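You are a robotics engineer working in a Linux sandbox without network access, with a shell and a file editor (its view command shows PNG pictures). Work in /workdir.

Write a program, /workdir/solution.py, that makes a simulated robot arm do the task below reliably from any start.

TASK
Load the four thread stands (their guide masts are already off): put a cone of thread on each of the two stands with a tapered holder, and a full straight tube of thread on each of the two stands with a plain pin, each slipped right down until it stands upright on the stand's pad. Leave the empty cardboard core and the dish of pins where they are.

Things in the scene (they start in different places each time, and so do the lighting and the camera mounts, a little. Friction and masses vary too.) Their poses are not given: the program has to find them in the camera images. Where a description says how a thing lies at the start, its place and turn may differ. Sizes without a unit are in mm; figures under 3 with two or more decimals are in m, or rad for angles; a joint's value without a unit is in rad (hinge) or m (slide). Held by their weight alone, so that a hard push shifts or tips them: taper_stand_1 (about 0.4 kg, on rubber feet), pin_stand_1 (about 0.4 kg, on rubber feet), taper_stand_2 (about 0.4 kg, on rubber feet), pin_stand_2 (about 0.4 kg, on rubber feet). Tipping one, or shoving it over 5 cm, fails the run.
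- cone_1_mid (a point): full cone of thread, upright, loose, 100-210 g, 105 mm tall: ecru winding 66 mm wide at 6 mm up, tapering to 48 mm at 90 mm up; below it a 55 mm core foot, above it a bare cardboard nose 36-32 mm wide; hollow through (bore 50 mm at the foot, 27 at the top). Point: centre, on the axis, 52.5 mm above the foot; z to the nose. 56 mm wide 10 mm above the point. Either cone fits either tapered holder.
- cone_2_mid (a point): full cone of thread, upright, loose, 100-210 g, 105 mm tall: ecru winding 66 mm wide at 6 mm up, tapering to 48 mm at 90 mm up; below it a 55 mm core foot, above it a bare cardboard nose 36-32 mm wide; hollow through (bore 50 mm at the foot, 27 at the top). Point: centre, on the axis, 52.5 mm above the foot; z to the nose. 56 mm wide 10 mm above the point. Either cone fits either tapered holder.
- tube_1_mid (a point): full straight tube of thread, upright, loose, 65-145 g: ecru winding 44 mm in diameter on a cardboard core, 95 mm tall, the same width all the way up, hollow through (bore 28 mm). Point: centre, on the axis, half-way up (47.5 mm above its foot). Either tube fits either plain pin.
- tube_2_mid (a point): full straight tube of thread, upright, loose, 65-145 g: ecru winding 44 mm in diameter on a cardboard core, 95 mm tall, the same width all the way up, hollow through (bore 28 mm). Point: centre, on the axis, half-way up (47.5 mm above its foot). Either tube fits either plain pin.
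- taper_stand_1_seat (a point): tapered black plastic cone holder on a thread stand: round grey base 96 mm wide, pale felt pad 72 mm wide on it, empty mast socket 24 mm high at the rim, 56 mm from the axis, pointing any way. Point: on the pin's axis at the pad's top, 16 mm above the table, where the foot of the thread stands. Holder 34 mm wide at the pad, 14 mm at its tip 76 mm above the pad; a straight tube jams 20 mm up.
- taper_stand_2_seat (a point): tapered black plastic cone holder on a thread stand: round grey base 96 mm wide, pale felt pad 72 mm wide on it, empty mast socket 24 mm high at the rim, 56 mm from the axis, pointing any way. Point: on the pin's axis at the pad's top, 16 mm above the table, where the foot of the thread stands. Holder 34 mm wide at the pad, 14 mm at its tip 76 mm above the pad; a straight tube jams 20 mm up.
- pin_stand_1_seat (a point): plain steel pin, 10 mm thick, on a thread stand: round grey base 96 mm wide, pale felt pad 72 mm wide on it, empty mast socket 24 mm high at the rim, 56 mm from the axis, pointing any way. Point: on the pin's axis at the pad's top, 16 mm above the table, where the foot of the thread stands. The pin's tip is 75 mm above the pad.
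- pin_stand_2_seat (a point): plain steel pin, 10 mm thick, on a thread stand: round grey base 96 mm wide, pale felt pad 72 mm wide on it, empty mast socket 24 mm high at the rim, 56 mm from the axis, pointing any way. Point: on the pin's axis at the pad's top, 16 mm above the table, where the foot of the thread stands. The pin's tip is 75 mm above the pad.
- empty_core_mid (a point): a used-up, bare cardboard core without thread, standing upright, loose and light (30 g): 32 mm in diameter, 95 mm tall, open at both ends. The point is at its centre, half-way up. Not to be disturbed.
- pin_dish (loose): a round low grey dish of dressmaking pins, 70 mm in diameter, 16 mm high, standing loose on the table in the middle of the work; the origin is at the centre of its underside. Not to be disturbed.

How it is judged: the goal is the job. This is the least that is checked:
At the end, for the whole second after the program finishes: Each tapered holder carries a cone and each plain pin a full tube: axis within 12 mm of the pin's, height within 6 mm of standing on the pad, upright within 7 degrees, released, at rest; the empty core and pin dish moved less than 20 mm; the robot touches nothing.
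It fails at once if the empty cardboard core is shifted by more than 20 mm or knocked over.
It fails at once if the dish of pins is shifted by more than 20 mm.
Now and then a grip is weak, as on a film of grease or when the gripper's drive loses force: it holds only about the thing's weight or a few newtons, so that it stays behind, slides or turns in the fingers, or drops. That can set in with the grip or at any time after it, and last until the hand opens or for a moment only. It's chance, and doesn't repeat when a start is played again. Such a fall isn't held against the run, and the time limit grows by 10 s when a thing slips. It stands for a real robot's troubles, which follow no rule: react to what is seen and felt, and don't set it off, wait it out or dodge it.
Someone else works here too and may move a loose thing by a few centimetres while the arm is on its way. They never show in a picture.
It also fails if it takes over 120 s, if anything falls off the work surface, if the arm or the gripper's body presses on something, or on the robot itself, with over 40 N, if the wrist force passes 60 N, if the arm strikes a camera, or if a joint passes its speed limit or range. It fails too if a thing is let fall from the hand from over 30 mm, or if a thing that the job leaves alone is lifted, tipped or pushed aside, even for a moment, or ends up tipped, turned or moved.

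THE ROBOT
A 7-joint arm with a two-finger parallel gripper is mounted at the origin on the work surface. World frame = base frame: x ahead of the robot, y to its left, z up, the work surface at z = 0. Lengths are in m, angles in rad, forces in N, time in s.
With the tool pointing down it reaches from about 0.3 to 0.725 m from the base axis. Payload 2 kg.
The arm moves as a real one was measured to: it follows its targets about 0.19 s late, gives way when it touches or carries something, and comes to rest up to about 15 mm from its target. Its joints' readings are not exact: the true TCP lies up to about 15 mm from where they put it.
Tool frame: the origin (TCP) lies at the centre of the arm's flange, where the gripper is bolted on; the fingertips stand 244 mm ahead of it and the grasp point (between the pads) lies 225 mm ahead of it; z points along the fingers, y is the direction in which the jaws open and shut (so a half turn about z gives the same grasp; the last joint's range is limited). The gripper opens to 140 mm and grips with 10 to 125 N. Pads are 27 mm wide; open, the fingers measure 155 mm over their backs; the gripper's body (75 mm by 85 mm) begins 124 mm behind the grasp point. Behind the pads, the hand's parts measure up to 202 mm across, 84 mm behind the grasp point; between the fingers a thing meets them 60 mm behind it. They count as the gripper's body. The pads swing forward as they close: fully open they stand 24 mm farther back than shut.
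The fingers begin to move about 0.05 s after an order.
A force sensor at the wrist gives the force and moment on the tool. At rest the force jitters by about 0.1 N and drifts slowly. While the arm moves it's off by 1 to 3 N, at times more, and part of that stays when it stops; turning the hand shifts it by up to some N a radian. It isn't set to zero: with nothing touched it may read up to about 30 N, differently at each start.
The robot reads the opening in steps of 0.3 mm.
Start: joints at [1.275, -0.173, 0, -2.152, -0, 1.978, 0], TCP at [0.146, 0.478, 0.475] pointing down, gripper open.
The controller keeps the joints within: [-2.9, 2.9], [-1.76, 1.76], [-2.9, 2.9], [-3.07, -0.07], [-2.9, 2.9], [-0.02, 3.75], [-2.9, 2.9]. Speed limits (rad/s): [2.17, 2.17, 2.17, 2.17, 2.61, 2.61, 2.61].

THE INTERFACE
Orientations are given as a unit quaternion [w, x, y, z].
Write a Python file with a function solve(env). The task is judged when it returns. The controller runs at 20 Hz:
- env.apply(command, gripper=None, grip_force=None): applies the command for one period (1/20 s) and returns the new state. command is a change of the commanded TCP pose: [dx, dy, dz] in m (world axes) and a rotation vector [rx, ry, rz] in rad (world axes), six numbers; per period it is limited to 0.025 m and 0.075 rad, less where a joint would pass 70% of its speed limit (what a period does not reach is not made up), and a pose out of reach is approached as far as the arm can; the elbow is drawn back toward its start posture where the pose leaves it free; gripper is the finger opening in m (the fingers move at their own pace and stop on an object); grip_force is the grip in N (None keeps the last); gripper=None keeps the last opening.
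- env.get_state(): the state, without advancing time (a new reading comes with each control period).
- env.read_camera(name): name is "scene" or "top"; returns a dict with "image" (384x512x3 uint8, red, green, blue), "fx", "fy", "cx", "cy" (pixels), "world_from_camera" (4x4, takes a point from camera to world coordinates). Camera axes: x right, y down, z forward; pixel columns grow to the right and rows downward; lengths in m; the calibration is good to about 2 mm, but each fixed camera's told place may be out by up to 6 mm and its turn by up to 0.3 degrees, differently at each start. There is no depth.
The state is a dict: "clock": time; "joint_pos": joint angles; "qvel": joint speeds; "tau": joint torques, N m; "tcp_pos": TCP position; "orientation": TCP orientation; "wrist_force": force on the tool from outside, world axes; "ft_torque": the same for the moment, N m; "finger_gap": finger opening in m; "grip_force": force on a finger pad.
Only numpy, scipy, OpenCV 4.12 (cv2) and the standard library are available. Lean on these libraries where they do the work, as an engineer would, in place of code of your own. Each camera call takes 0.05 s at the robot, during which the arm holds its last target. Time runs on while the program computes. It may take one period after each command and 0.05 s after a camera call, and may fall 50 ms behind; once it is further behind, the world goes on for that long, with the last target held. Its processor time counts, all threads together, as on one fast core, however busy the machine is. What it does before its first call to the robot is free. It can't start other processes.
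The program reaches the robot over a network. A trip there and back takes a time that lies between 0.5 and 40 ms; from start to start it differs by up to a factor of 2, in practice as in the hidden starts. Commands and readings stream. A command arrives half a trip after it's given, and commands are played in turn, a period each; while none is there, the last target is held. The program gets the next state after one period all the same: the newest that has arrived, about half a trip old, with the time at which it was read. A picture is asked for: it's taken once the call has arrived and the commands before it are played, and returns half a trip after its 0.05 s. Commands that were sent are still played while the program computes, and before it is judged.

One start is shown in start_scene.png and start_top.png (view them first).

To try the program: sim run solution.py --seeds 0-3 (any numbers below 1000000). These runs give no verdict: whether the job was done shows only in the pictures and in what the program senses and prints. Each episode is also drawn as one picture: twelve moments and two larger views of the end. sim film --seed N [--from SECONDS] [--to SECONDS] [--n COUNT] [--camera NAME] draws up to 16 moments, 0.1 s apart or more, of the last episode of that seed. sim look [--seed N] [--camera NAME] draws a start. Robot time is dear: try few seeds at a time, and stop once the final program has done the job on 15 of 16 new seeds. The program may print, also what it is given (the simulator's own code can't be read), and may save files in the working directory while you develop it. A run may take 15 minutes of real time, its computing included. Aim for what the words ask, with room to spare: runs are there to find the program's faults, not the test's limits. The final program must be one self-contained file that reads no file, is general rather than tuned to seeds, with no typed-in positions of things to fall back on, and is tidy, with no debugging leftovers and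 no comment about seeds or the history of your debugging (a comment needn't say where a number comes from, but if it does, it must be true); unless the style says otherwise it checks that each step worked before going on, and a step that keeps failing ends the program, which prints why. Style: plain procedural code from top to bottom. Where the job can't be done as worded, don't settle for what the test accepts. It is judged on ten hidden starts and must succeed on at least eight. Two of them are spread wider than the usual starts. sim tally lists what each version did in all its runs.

View /workdir/start_scene.png

View /workdir/start_top.png

```bash
cd /workdir; ls -la; sim --help; sim run --help; sim look --help; sim film --help; python3 -c "import sys,numpy,scipy,cv2;print(sys.version,numpy.__version__,scipy.__version__)"; nproc
```

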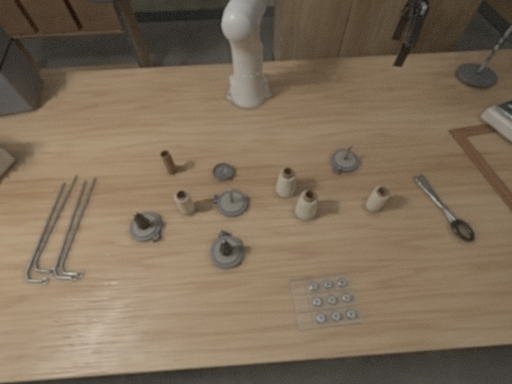

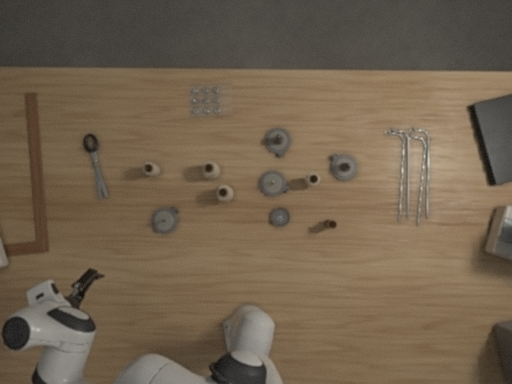

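```text
total 492
drwxr-xr-x  3 agent agent   4096 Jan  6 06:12 .
drwxr-xr-x 23 root  root    4096 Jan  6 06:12 ..
drwxr-xr-x  2 agent agent   4096 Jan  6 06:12 pics
-rw-r--r--  1 agent agent 245201 Jan  1  1970 start_scene.png
-rw-r--r--  1 agent agent 243563 Jan  1  1970 start_top.png
usage: sim [-h] {run,look,film,tally} ...

positional arguments:
  {run,look,film,tally}

options:
  -h, --help            show this help message and exit
usage: sim run [-h] [--seeds SEEDS] [--film] program

positional arguments:
  program

options:
  -h, --help     show this help message and exit
  --seeds SEEDS
  --film
usage: sim look [-h] [--seed SEED] [--camera CAMERA]

options:
  -h, --help       show this help message and exit
  --seed SEED
  --camera CAMERA
usage: sim film [-h] [--seed SEED] [--from START] [--to STOP] [--n N]
                [--camera CAMERA]

options:
  -h, --help       show this help message and exit
  --seed SEED
  --from START
  --to STOP
  --n N
  --camera CAMERA
3.13.15 (main, Aug  5 2026, 12:25:43) [GCC 15.3.0] 2.3.5 1.16.1
4
```

```bash
cd /workdir; cat > grab.py <<'E'
import numpy as np, pickle, time, os
def solve(env):
    s=env.get_state(); print(s)
    out={'state':s}
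    for n in ('scene','top'):
        cs=[env.read_camera(n) for i in range(4)]
        out[n]=cs
        print({k:v for k,v in cs[0].items() if k!='image'})
    print(env.get_state()['clock'])
    os.makedirs('data',exist_ok=True)
    pickle.dump(out,open('data/g_%d.pkl'%len(os.listdir('data')),'wb'))
E
sim run grab.py --seeds 0; sim look --seed 1; sim look --seed 1 --camera top; ls pics data; sim tally
```

```text
seed 0: ran (1.91 s)
  peaks (forces smoothed over 0.04 s; joint_speed as a share of its limit): {'wrist_N': 0.04, 'joint_speed': 0.0}
  printed:
    {'clock': 0.0, 'joint_pos': array([ 1.27497610e+00, -1.74216715e-01, -3.32509497e-04, -2.15096728e+00,
           -1.98626492e-07,  1.97857216e+00,  5.86486410e-06]), 'qvel': array([-0.00225638, -0.00109891, -0.00203687, -0.000288  ,  0.00077325,
            0.00321878,  0.00055845]), 'tau': array([ 1.97331895e-02, -2.52027369e+01, -1.28158182e-01,  2.36725086e+01,
            6.55177616e-01,  2.47508440e+00, -4.02591600e-02]), 'tcp_pos': array([0.14593878, 0.47827084, 0.47586632]), 'orientation': array([-5.65052570e-04,  8.03692198e-01,  5.95044553e-01,  7.14898037e-04]), 'wrist_force': array([  7.28175408,  13.97139114, -23.40053946]), 'ft_torque': array([ 0.35821914, -0.45452746, -0.16168738]), 'grip_force': 0.0, 'finger_gap': 0.139988}
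    {'fx': 270.19834444296043, 'fy': 270.19834444296043, 'cx': 255.11797303481487, 'cy': 188.72626270065584, 'world_from_camera': array([[-0.02497222,  0.86705698, -0.49758274,  0.9144731 ],
           [ 0.99967289,  0.02440835, -0.00763816, -0.00242021],
           [ 0.00552246, -0.49761072, -0.86738289,  0.79331062],
           [ 0.        ,  0.        ,  0.        ,  1.        ]])}
    {'fx': 409.86105874582256, 'fy': 409.86105874582256, 'cx': 251.4685409248213, 'cy': 191.4063823684261, 'world_from_camera': array([[-7.35397670e-03, -9.97401873e-01,  7.16618612e-02,
             4.01497120e-01],
           [-9.99972082e-01,  7.24012318e-03, -1.84838861e-03,
            -2.04251559e-02],
           [ 1.32474556e-03, -7.16734536e-02, -9.97427271e-01,
             1.49868026e+00],
           [ 0.00000000e+00,  0.00000000e+00,  0.00000000e+00,
             1.00000000e+00]])}
    0.6
1 run
picture: /workdir/pics/look_1.png
picture: /workdir/pics/look_2.png
data:
g_0.pkl

pics:
look_1.png
look_2.png
version 1, grab.py: 1 runs, on seeds 0; peak wrist force 0 N, highest fall 0 mm, largest shift of a thing to be left alone 0 mm
The program as it stands hasn't run.
```

View /workdir/pics/look_1.png

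View /workdir/pics/look_2.png

```bash
cd /workdir; cat > z.py <<'E'
import pickle,cv2,numpy as np
d=pickle.load(open('data/g_0.pkl','rb'))
a=np.mean([c['image'] for c in d['scene']],0).astype(np.uint8)[130:280,110:410]
b=np.mean([c['image'] for c in d['top']],0).astype(np.uint8)[110:250,100:400]
print(np.std([c['image'] for c in d['scene']],0).mean(),np.std([c['image'] for c in d['top']],0).mean())
cv2.imwrite('z.png',cv2.resize(np.vstack([a,b]),None,fx=5,fy=5,interpolation=cv2.INTER_CUBIC)[...,::-1])
E
python3 z.py
```

View /workdir/z.png

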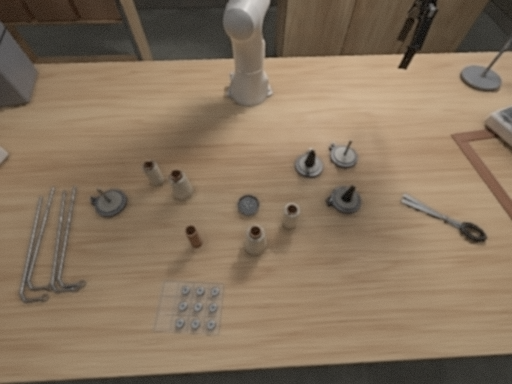

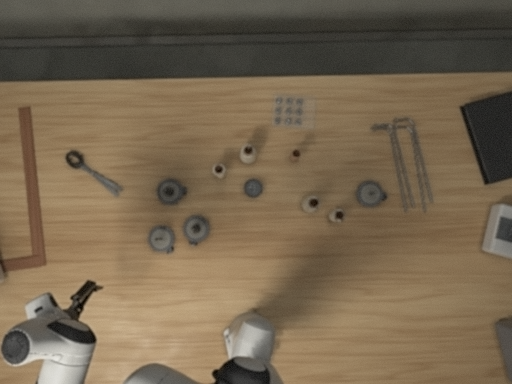

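```text
1.5876222198107266 1.5786425058850027
```

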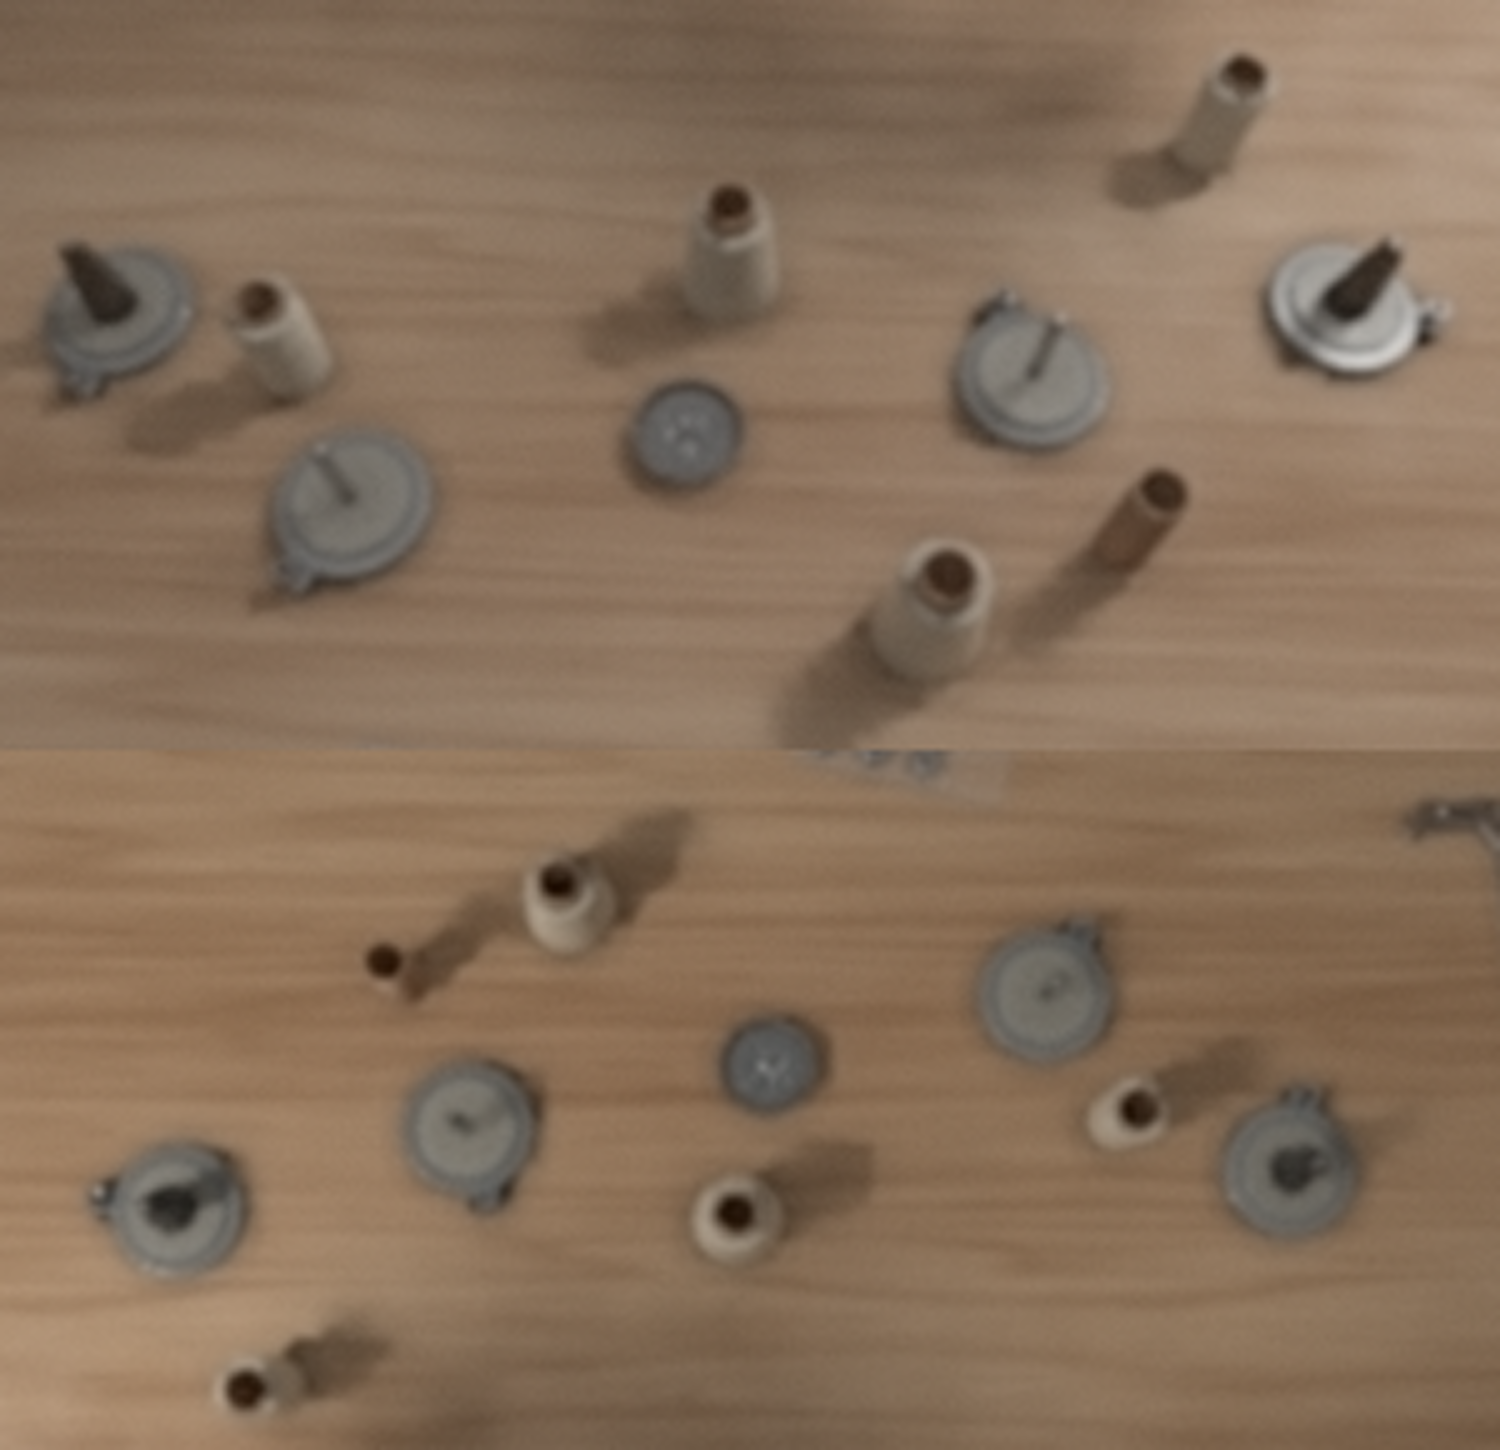

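```bash
cd /workdir; mkdir -p looks; for s in $(seq 2 13); do for c in scene top; do p=$(sim look --seed $s --camera $c | awk '{print $2}'); mv $p looks/${c}_$s.png; done; done
cat > m.py <<'E'
import cv2,numpy as np
for c,sl in (('scene',np.s_[90:340,30:490]),('top',np.s_[70:320,30:490])):
    im=[cv2.imread(f'looks/{c}_{s}.png')[sl] for s in range(2,14)]
    cv2.imwrite(f'z_{c}.png',cv2.resize(np.vstack([np.hstack(im[i:i+3]) for i in range(0,12,3)]),None,fx=1.4,fy=1.4,interpolation=cv2.INTER_CUBIC))
E
python3 m.py
```

View /workdir/z_scene.png

View /workdir/z_top.png

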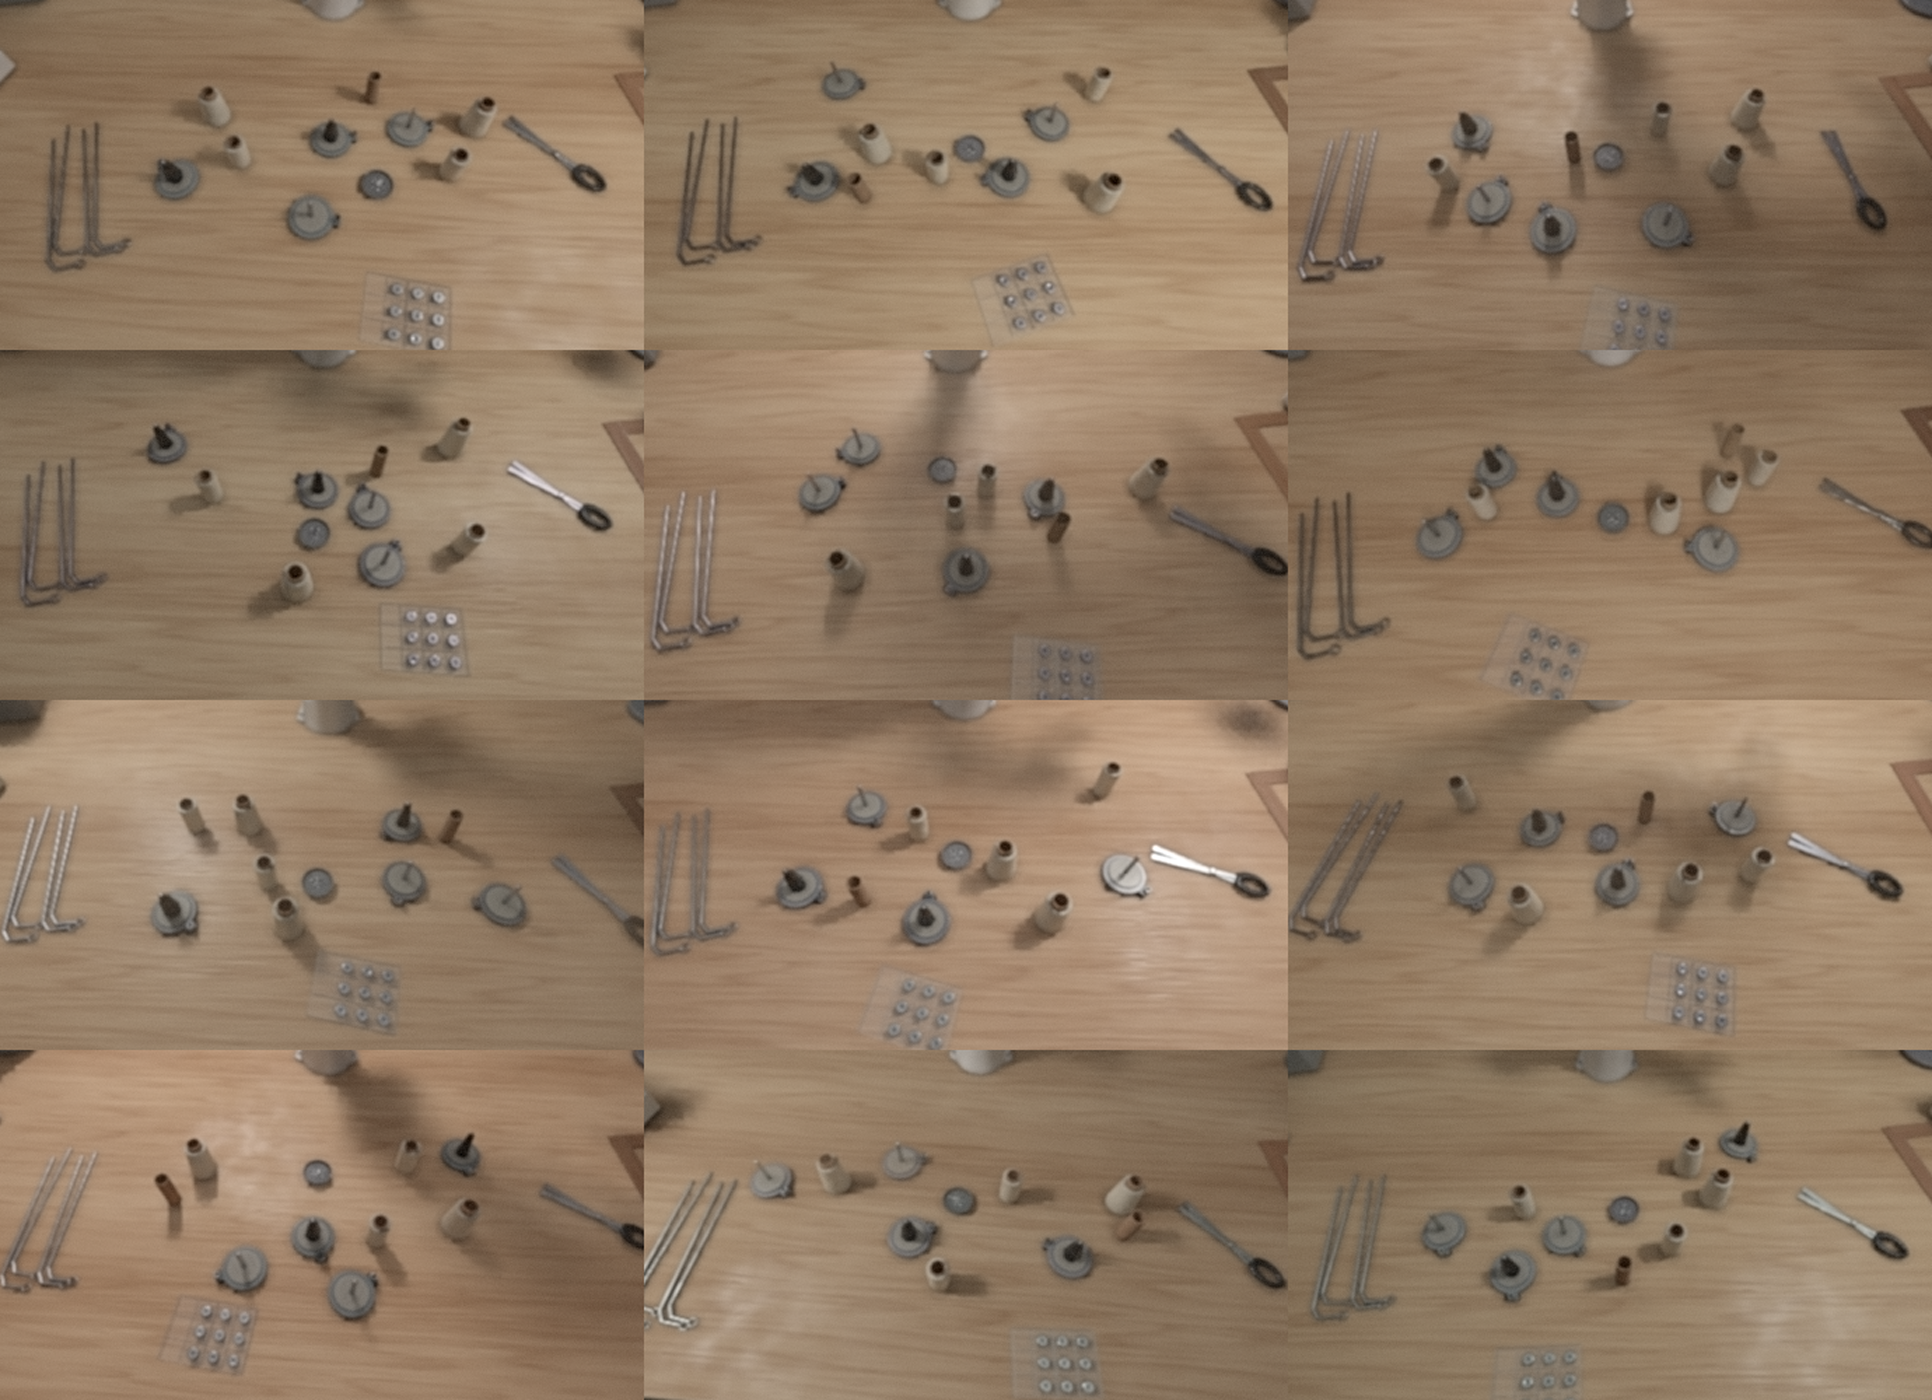

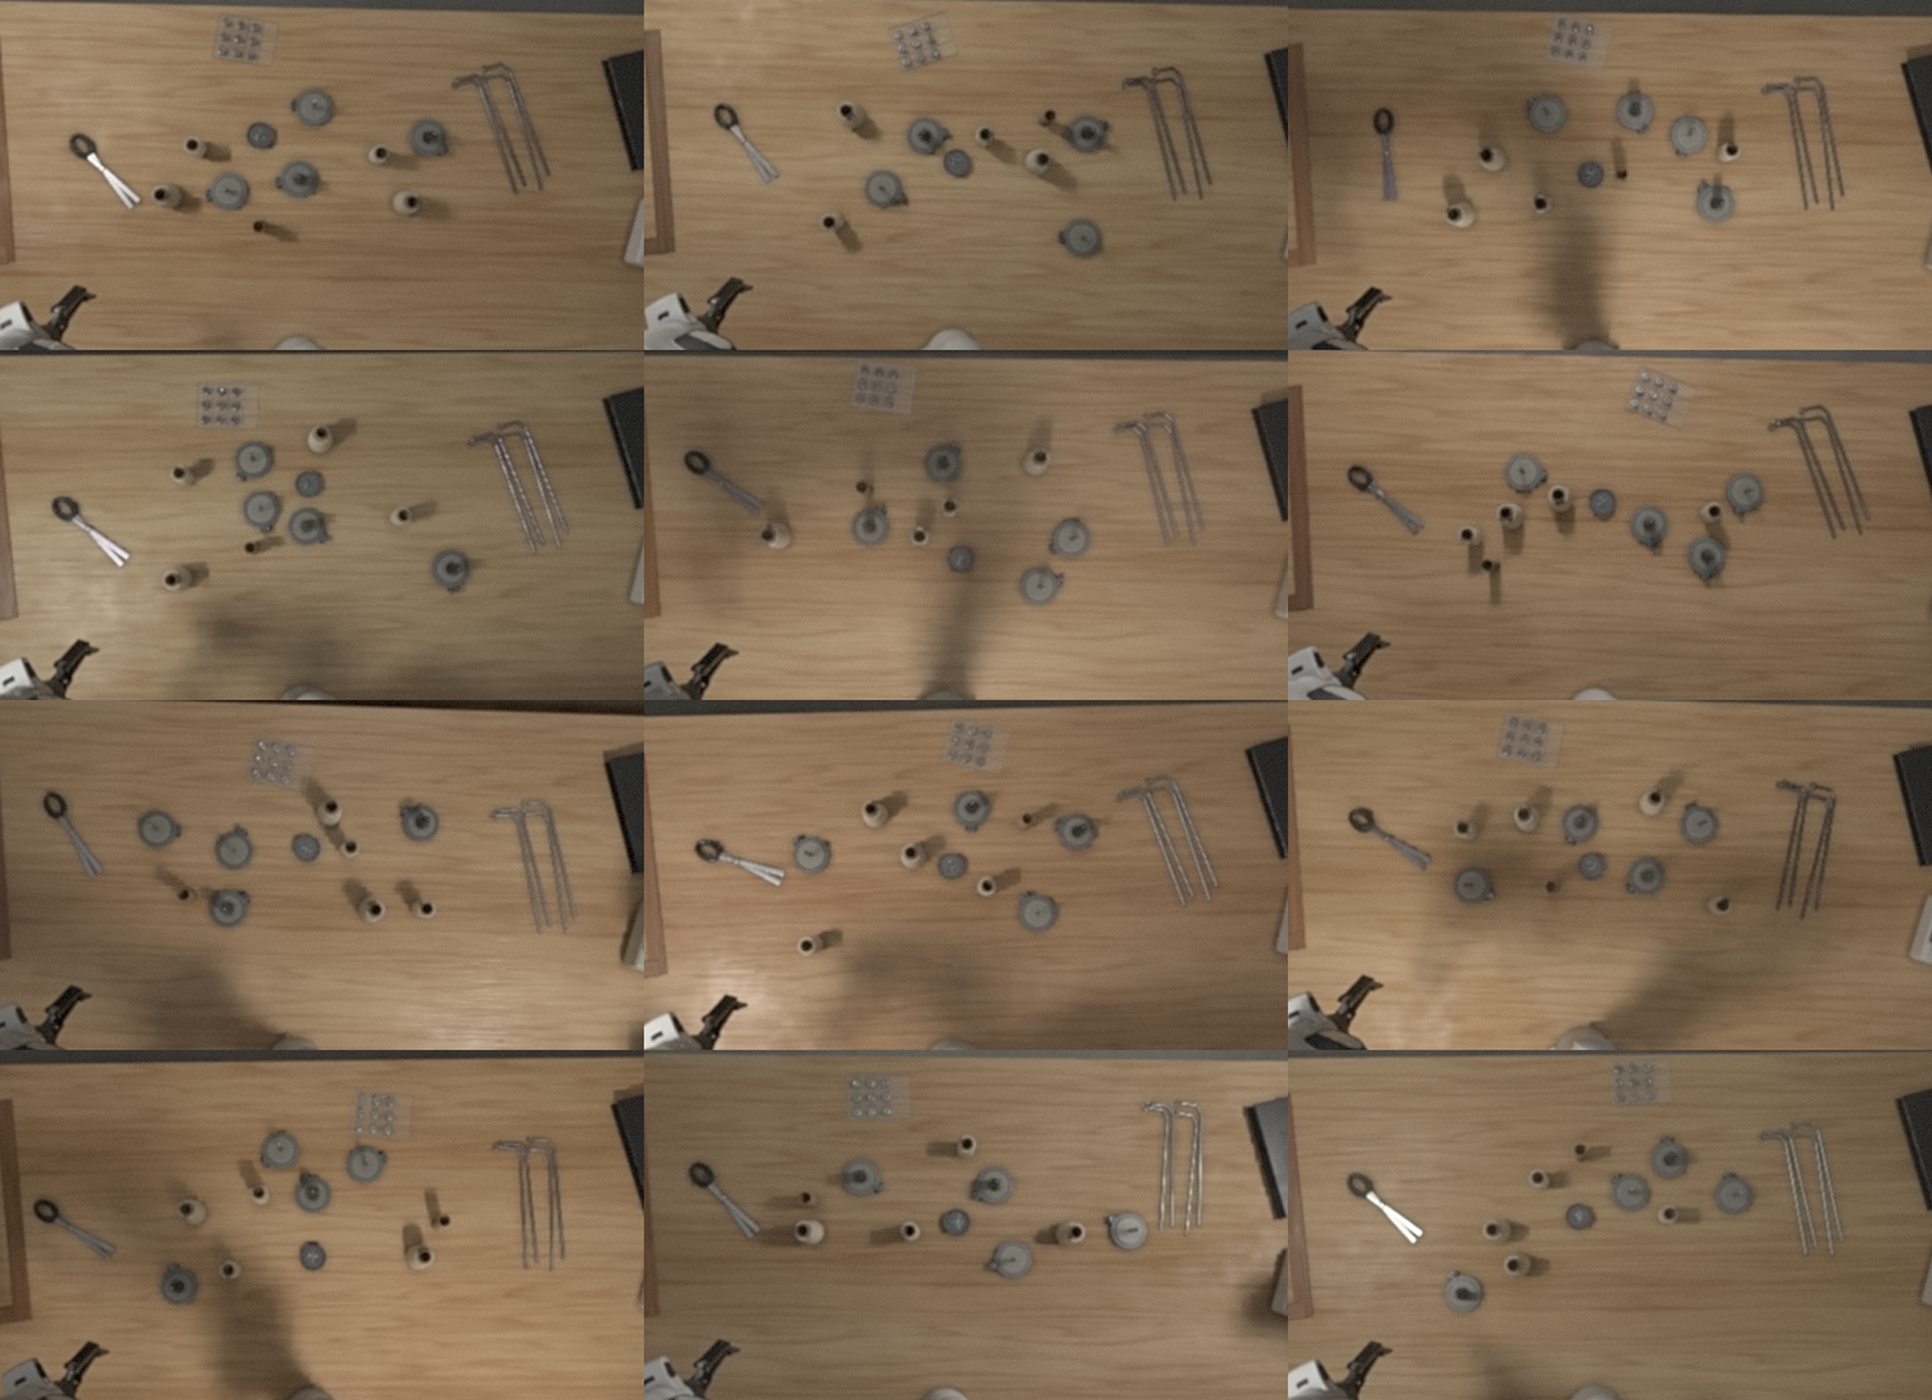

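```bash
cd /workdir; cat > ex1.py <<'E'
import numpy as np, pickle, os
from scipy.spatial.transform import Rotation as Rot
def solve(env):
    log=[];shots=[]
    s=env.get_state()
    def R(s): return Rot.from_quat(s['orientation'],scalar_first=True)
    cur=[s['tcp_pos'].copy(),R(s)]
    def step(p,r,g=None):
        s=env.apply(np.r_[p-cur[0],(r*cur[1].inv()).as_rotvec()],gripper=g)
        cur[:]=p.copy(),r; log.append((p.copy(),r.as_quat(),s)); return s
    def go(gp,yaw,tilt,g,wait=16):
        r=Rot.from_euler('z',yaw)*Rot.from_euler('y',-tilt)*Rot.from_euler('x',np.pi)
        p=np.array(gp)-r.apply([0,0,.225])
        p0,r0=cur; rv=(r*r0.inv()).as_rotvec()
        n=int(max(np.linalg.norm(p-p0)/.018,np.linalg.norm(rv)/.055)*1.5)+4
        for i in range(1,n+1):
            u=i/n;u=u*u*(3-2*u)
            s=step(p0+(p-p0)*u,Rot.from_rotvec(rv*u)*r0,g)
        for i in range(wait): s=step(p,r)
        print(gp,yaw,tilt,'err',np.round((s['tcp_pos']-p)*1e3,1),np.round((R(s)*r.inv()).as_rotvec(),3),'F',np.round(s['wrist_force'],1),'q',np.round(s['joint_pos'],2),s['clock'])
        shots.append(dict(state=s,scene=[env.read_camera('scene') for i in range(2)],top=[env.read_camera('top') for i in range(2)]))
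    shots.append(dict(state=s,scene=[env.read_camera('scene') for i in range(2)],top=[env.read_camera('top') for i in range(2)]))
    go([.42,.3,.17],.6,0,.0)
    go([.42,.3,.17],.6,.5,.0)
    go([.6,.2,.17],.3,.5,.09)
    go([.6,.2,.17],.3,0,.09)
    go([.5,0,.17],0,0,.09)
    go([.5,0,.17],0,.5,.09)
    go([.5,0,.17],0,.7,.0)
    go([.4,-.3,.17],-.6,.5,.0)
    go([.6,-.25,.17],0,.5,.14)
    pickle.dump((log,shots),open('data/ex1.pkl','wb'))
E
sim run ex1.py --seeds 0
cat > z.py <<'E'
import pickle,cv2,numpy as np
log,shots=pickle.load(open('data/ex1.pkl','rb'))
from scipy.spatial.transform import Rotation as Rot
rows=[]
for sh in shots[1:]:
    s=sh['state'];r=Rot.from_quat(s['orientation'],scalar_first=True)
    row=[]
    for n in('scene','top'):
        c=sh[n][0];T=np.linalg.inv(c['world_from_camera']);P=s['tcp_pos']+r.apply([0,0,.2]);q=T[:3,:3]@P+T[:3,3]
        u,v=c['fx']*q[0]/q[2]+c['cx'],c['fy']*q[1]/q[2]+c['cy']
        row.append(cv2.resize(cv2.getRectSubPix(c['image'],(110,110),(u,v)),None,fx=3,fy=3,interpolation=cv2.INTER_CUBIC))
    rows.append(np.hstack(row))
cv2.imwrite('z.png',np.vstack([np.hstack(rows[i:i+3]) for i in (0,3,6)])[...,::-1])
E
python3 z.py
```

View /workdir/z.png

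```text
seed 0: ran (20.5 s, 0.1 s of it while the program computed)
  peaks (forces smoothed over 0.04 s; joint_speed as a share of its limit): {'wrist_N': 1.59, 'joint_speed': 0.62}
  printed:
    [0.42, 0.3, 0.17] 0.6 0 err [-2.2 -4.   0.5] [-0.008  0.005  0.017] F [  8.9  13.2 -23.9] q [ 0.84 -0.07 -0.22 -2.24 -0.02  2.17  0.02] 2.6917
    [0.42, 0.3, 0.17] 0.6 0.5 err [ 5.8  2.2 -1.2] [-0.012  0.013  0.009] F [  9.   13.  -22.4] q [ 0.7  -0.33 -0.09 -2.77 -0.12  2.91  0.1 ] 4.65
    [0.6, 0.2, 0.17] 0.3 0.5 err [-2.4 -0.8 -1. ] [-0.005 -0.005 -0.   ] F [  9.2  12.3 -22. ] q [ 0.48 -0.02 -0.17 -2.43 -0.07  2.92  0.08] 6.7083
    [0.6, 0.2, 0.17] 0.3 0 err [-2.  -0.8 -1.5] [-0.01  -0.023 -0.007] F [  9.3  11.9 -23.6] q [ 0.4   0.28 -0.09 -1.81  0.01  2.1   0.02] 8.6583
    [0.5, 0, 0.17] 0 0 err [ 6.   0.9 -0.9] [ 0.007  0.019 -0.007] F [  9.5  11.3 -23.4] q [ 0.16 -0.08 -0.16 -2.26 -0.01  2.16  0.01] 10.8667
    [0.5, 0, 0.17] 0 0.5 err [ 6.3 -0.8 -1.4] [0.002 0.019 0.011] F [  9.8  11.6 -22.2] q [ 0.07 -0.39 -0.08 -2.81 -0.07  2.91  0.04] 12.825
    [0.5, 0, 0.17] 0 0.7 err [ 3.5 -1.1 -1.9] [-0.004  0.016  0.007] F [  8.8  11.6 -21.2] q [-0.01 -0.39 -0.02 -3.   -0.09  3.29  0.05] 14.375
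    [0.4, -0.3, 0.17] -0.6 0.5 err [-1.5  2.7 -1.4] [-0.005 -0.017  0.008] F [  8.8   9.9 -22. ] q [-0.5  -0.42 -0.19 -2.85 -0.12  2.95  0.02] 16.6833
    [0.6, -0.25, 0.17] 0 0.5 err [-1.   2.4 -1.6] [-0.018 -0.002 -0.012] F [  9.6  11.1 -21.8] q [-0.1   0.06 -0.32 -2.3   0.57  2.77 -0.9 ] 18.7917
seed 0 drawn, picture: /workdir/pics/film_2_0.png
1 run
```

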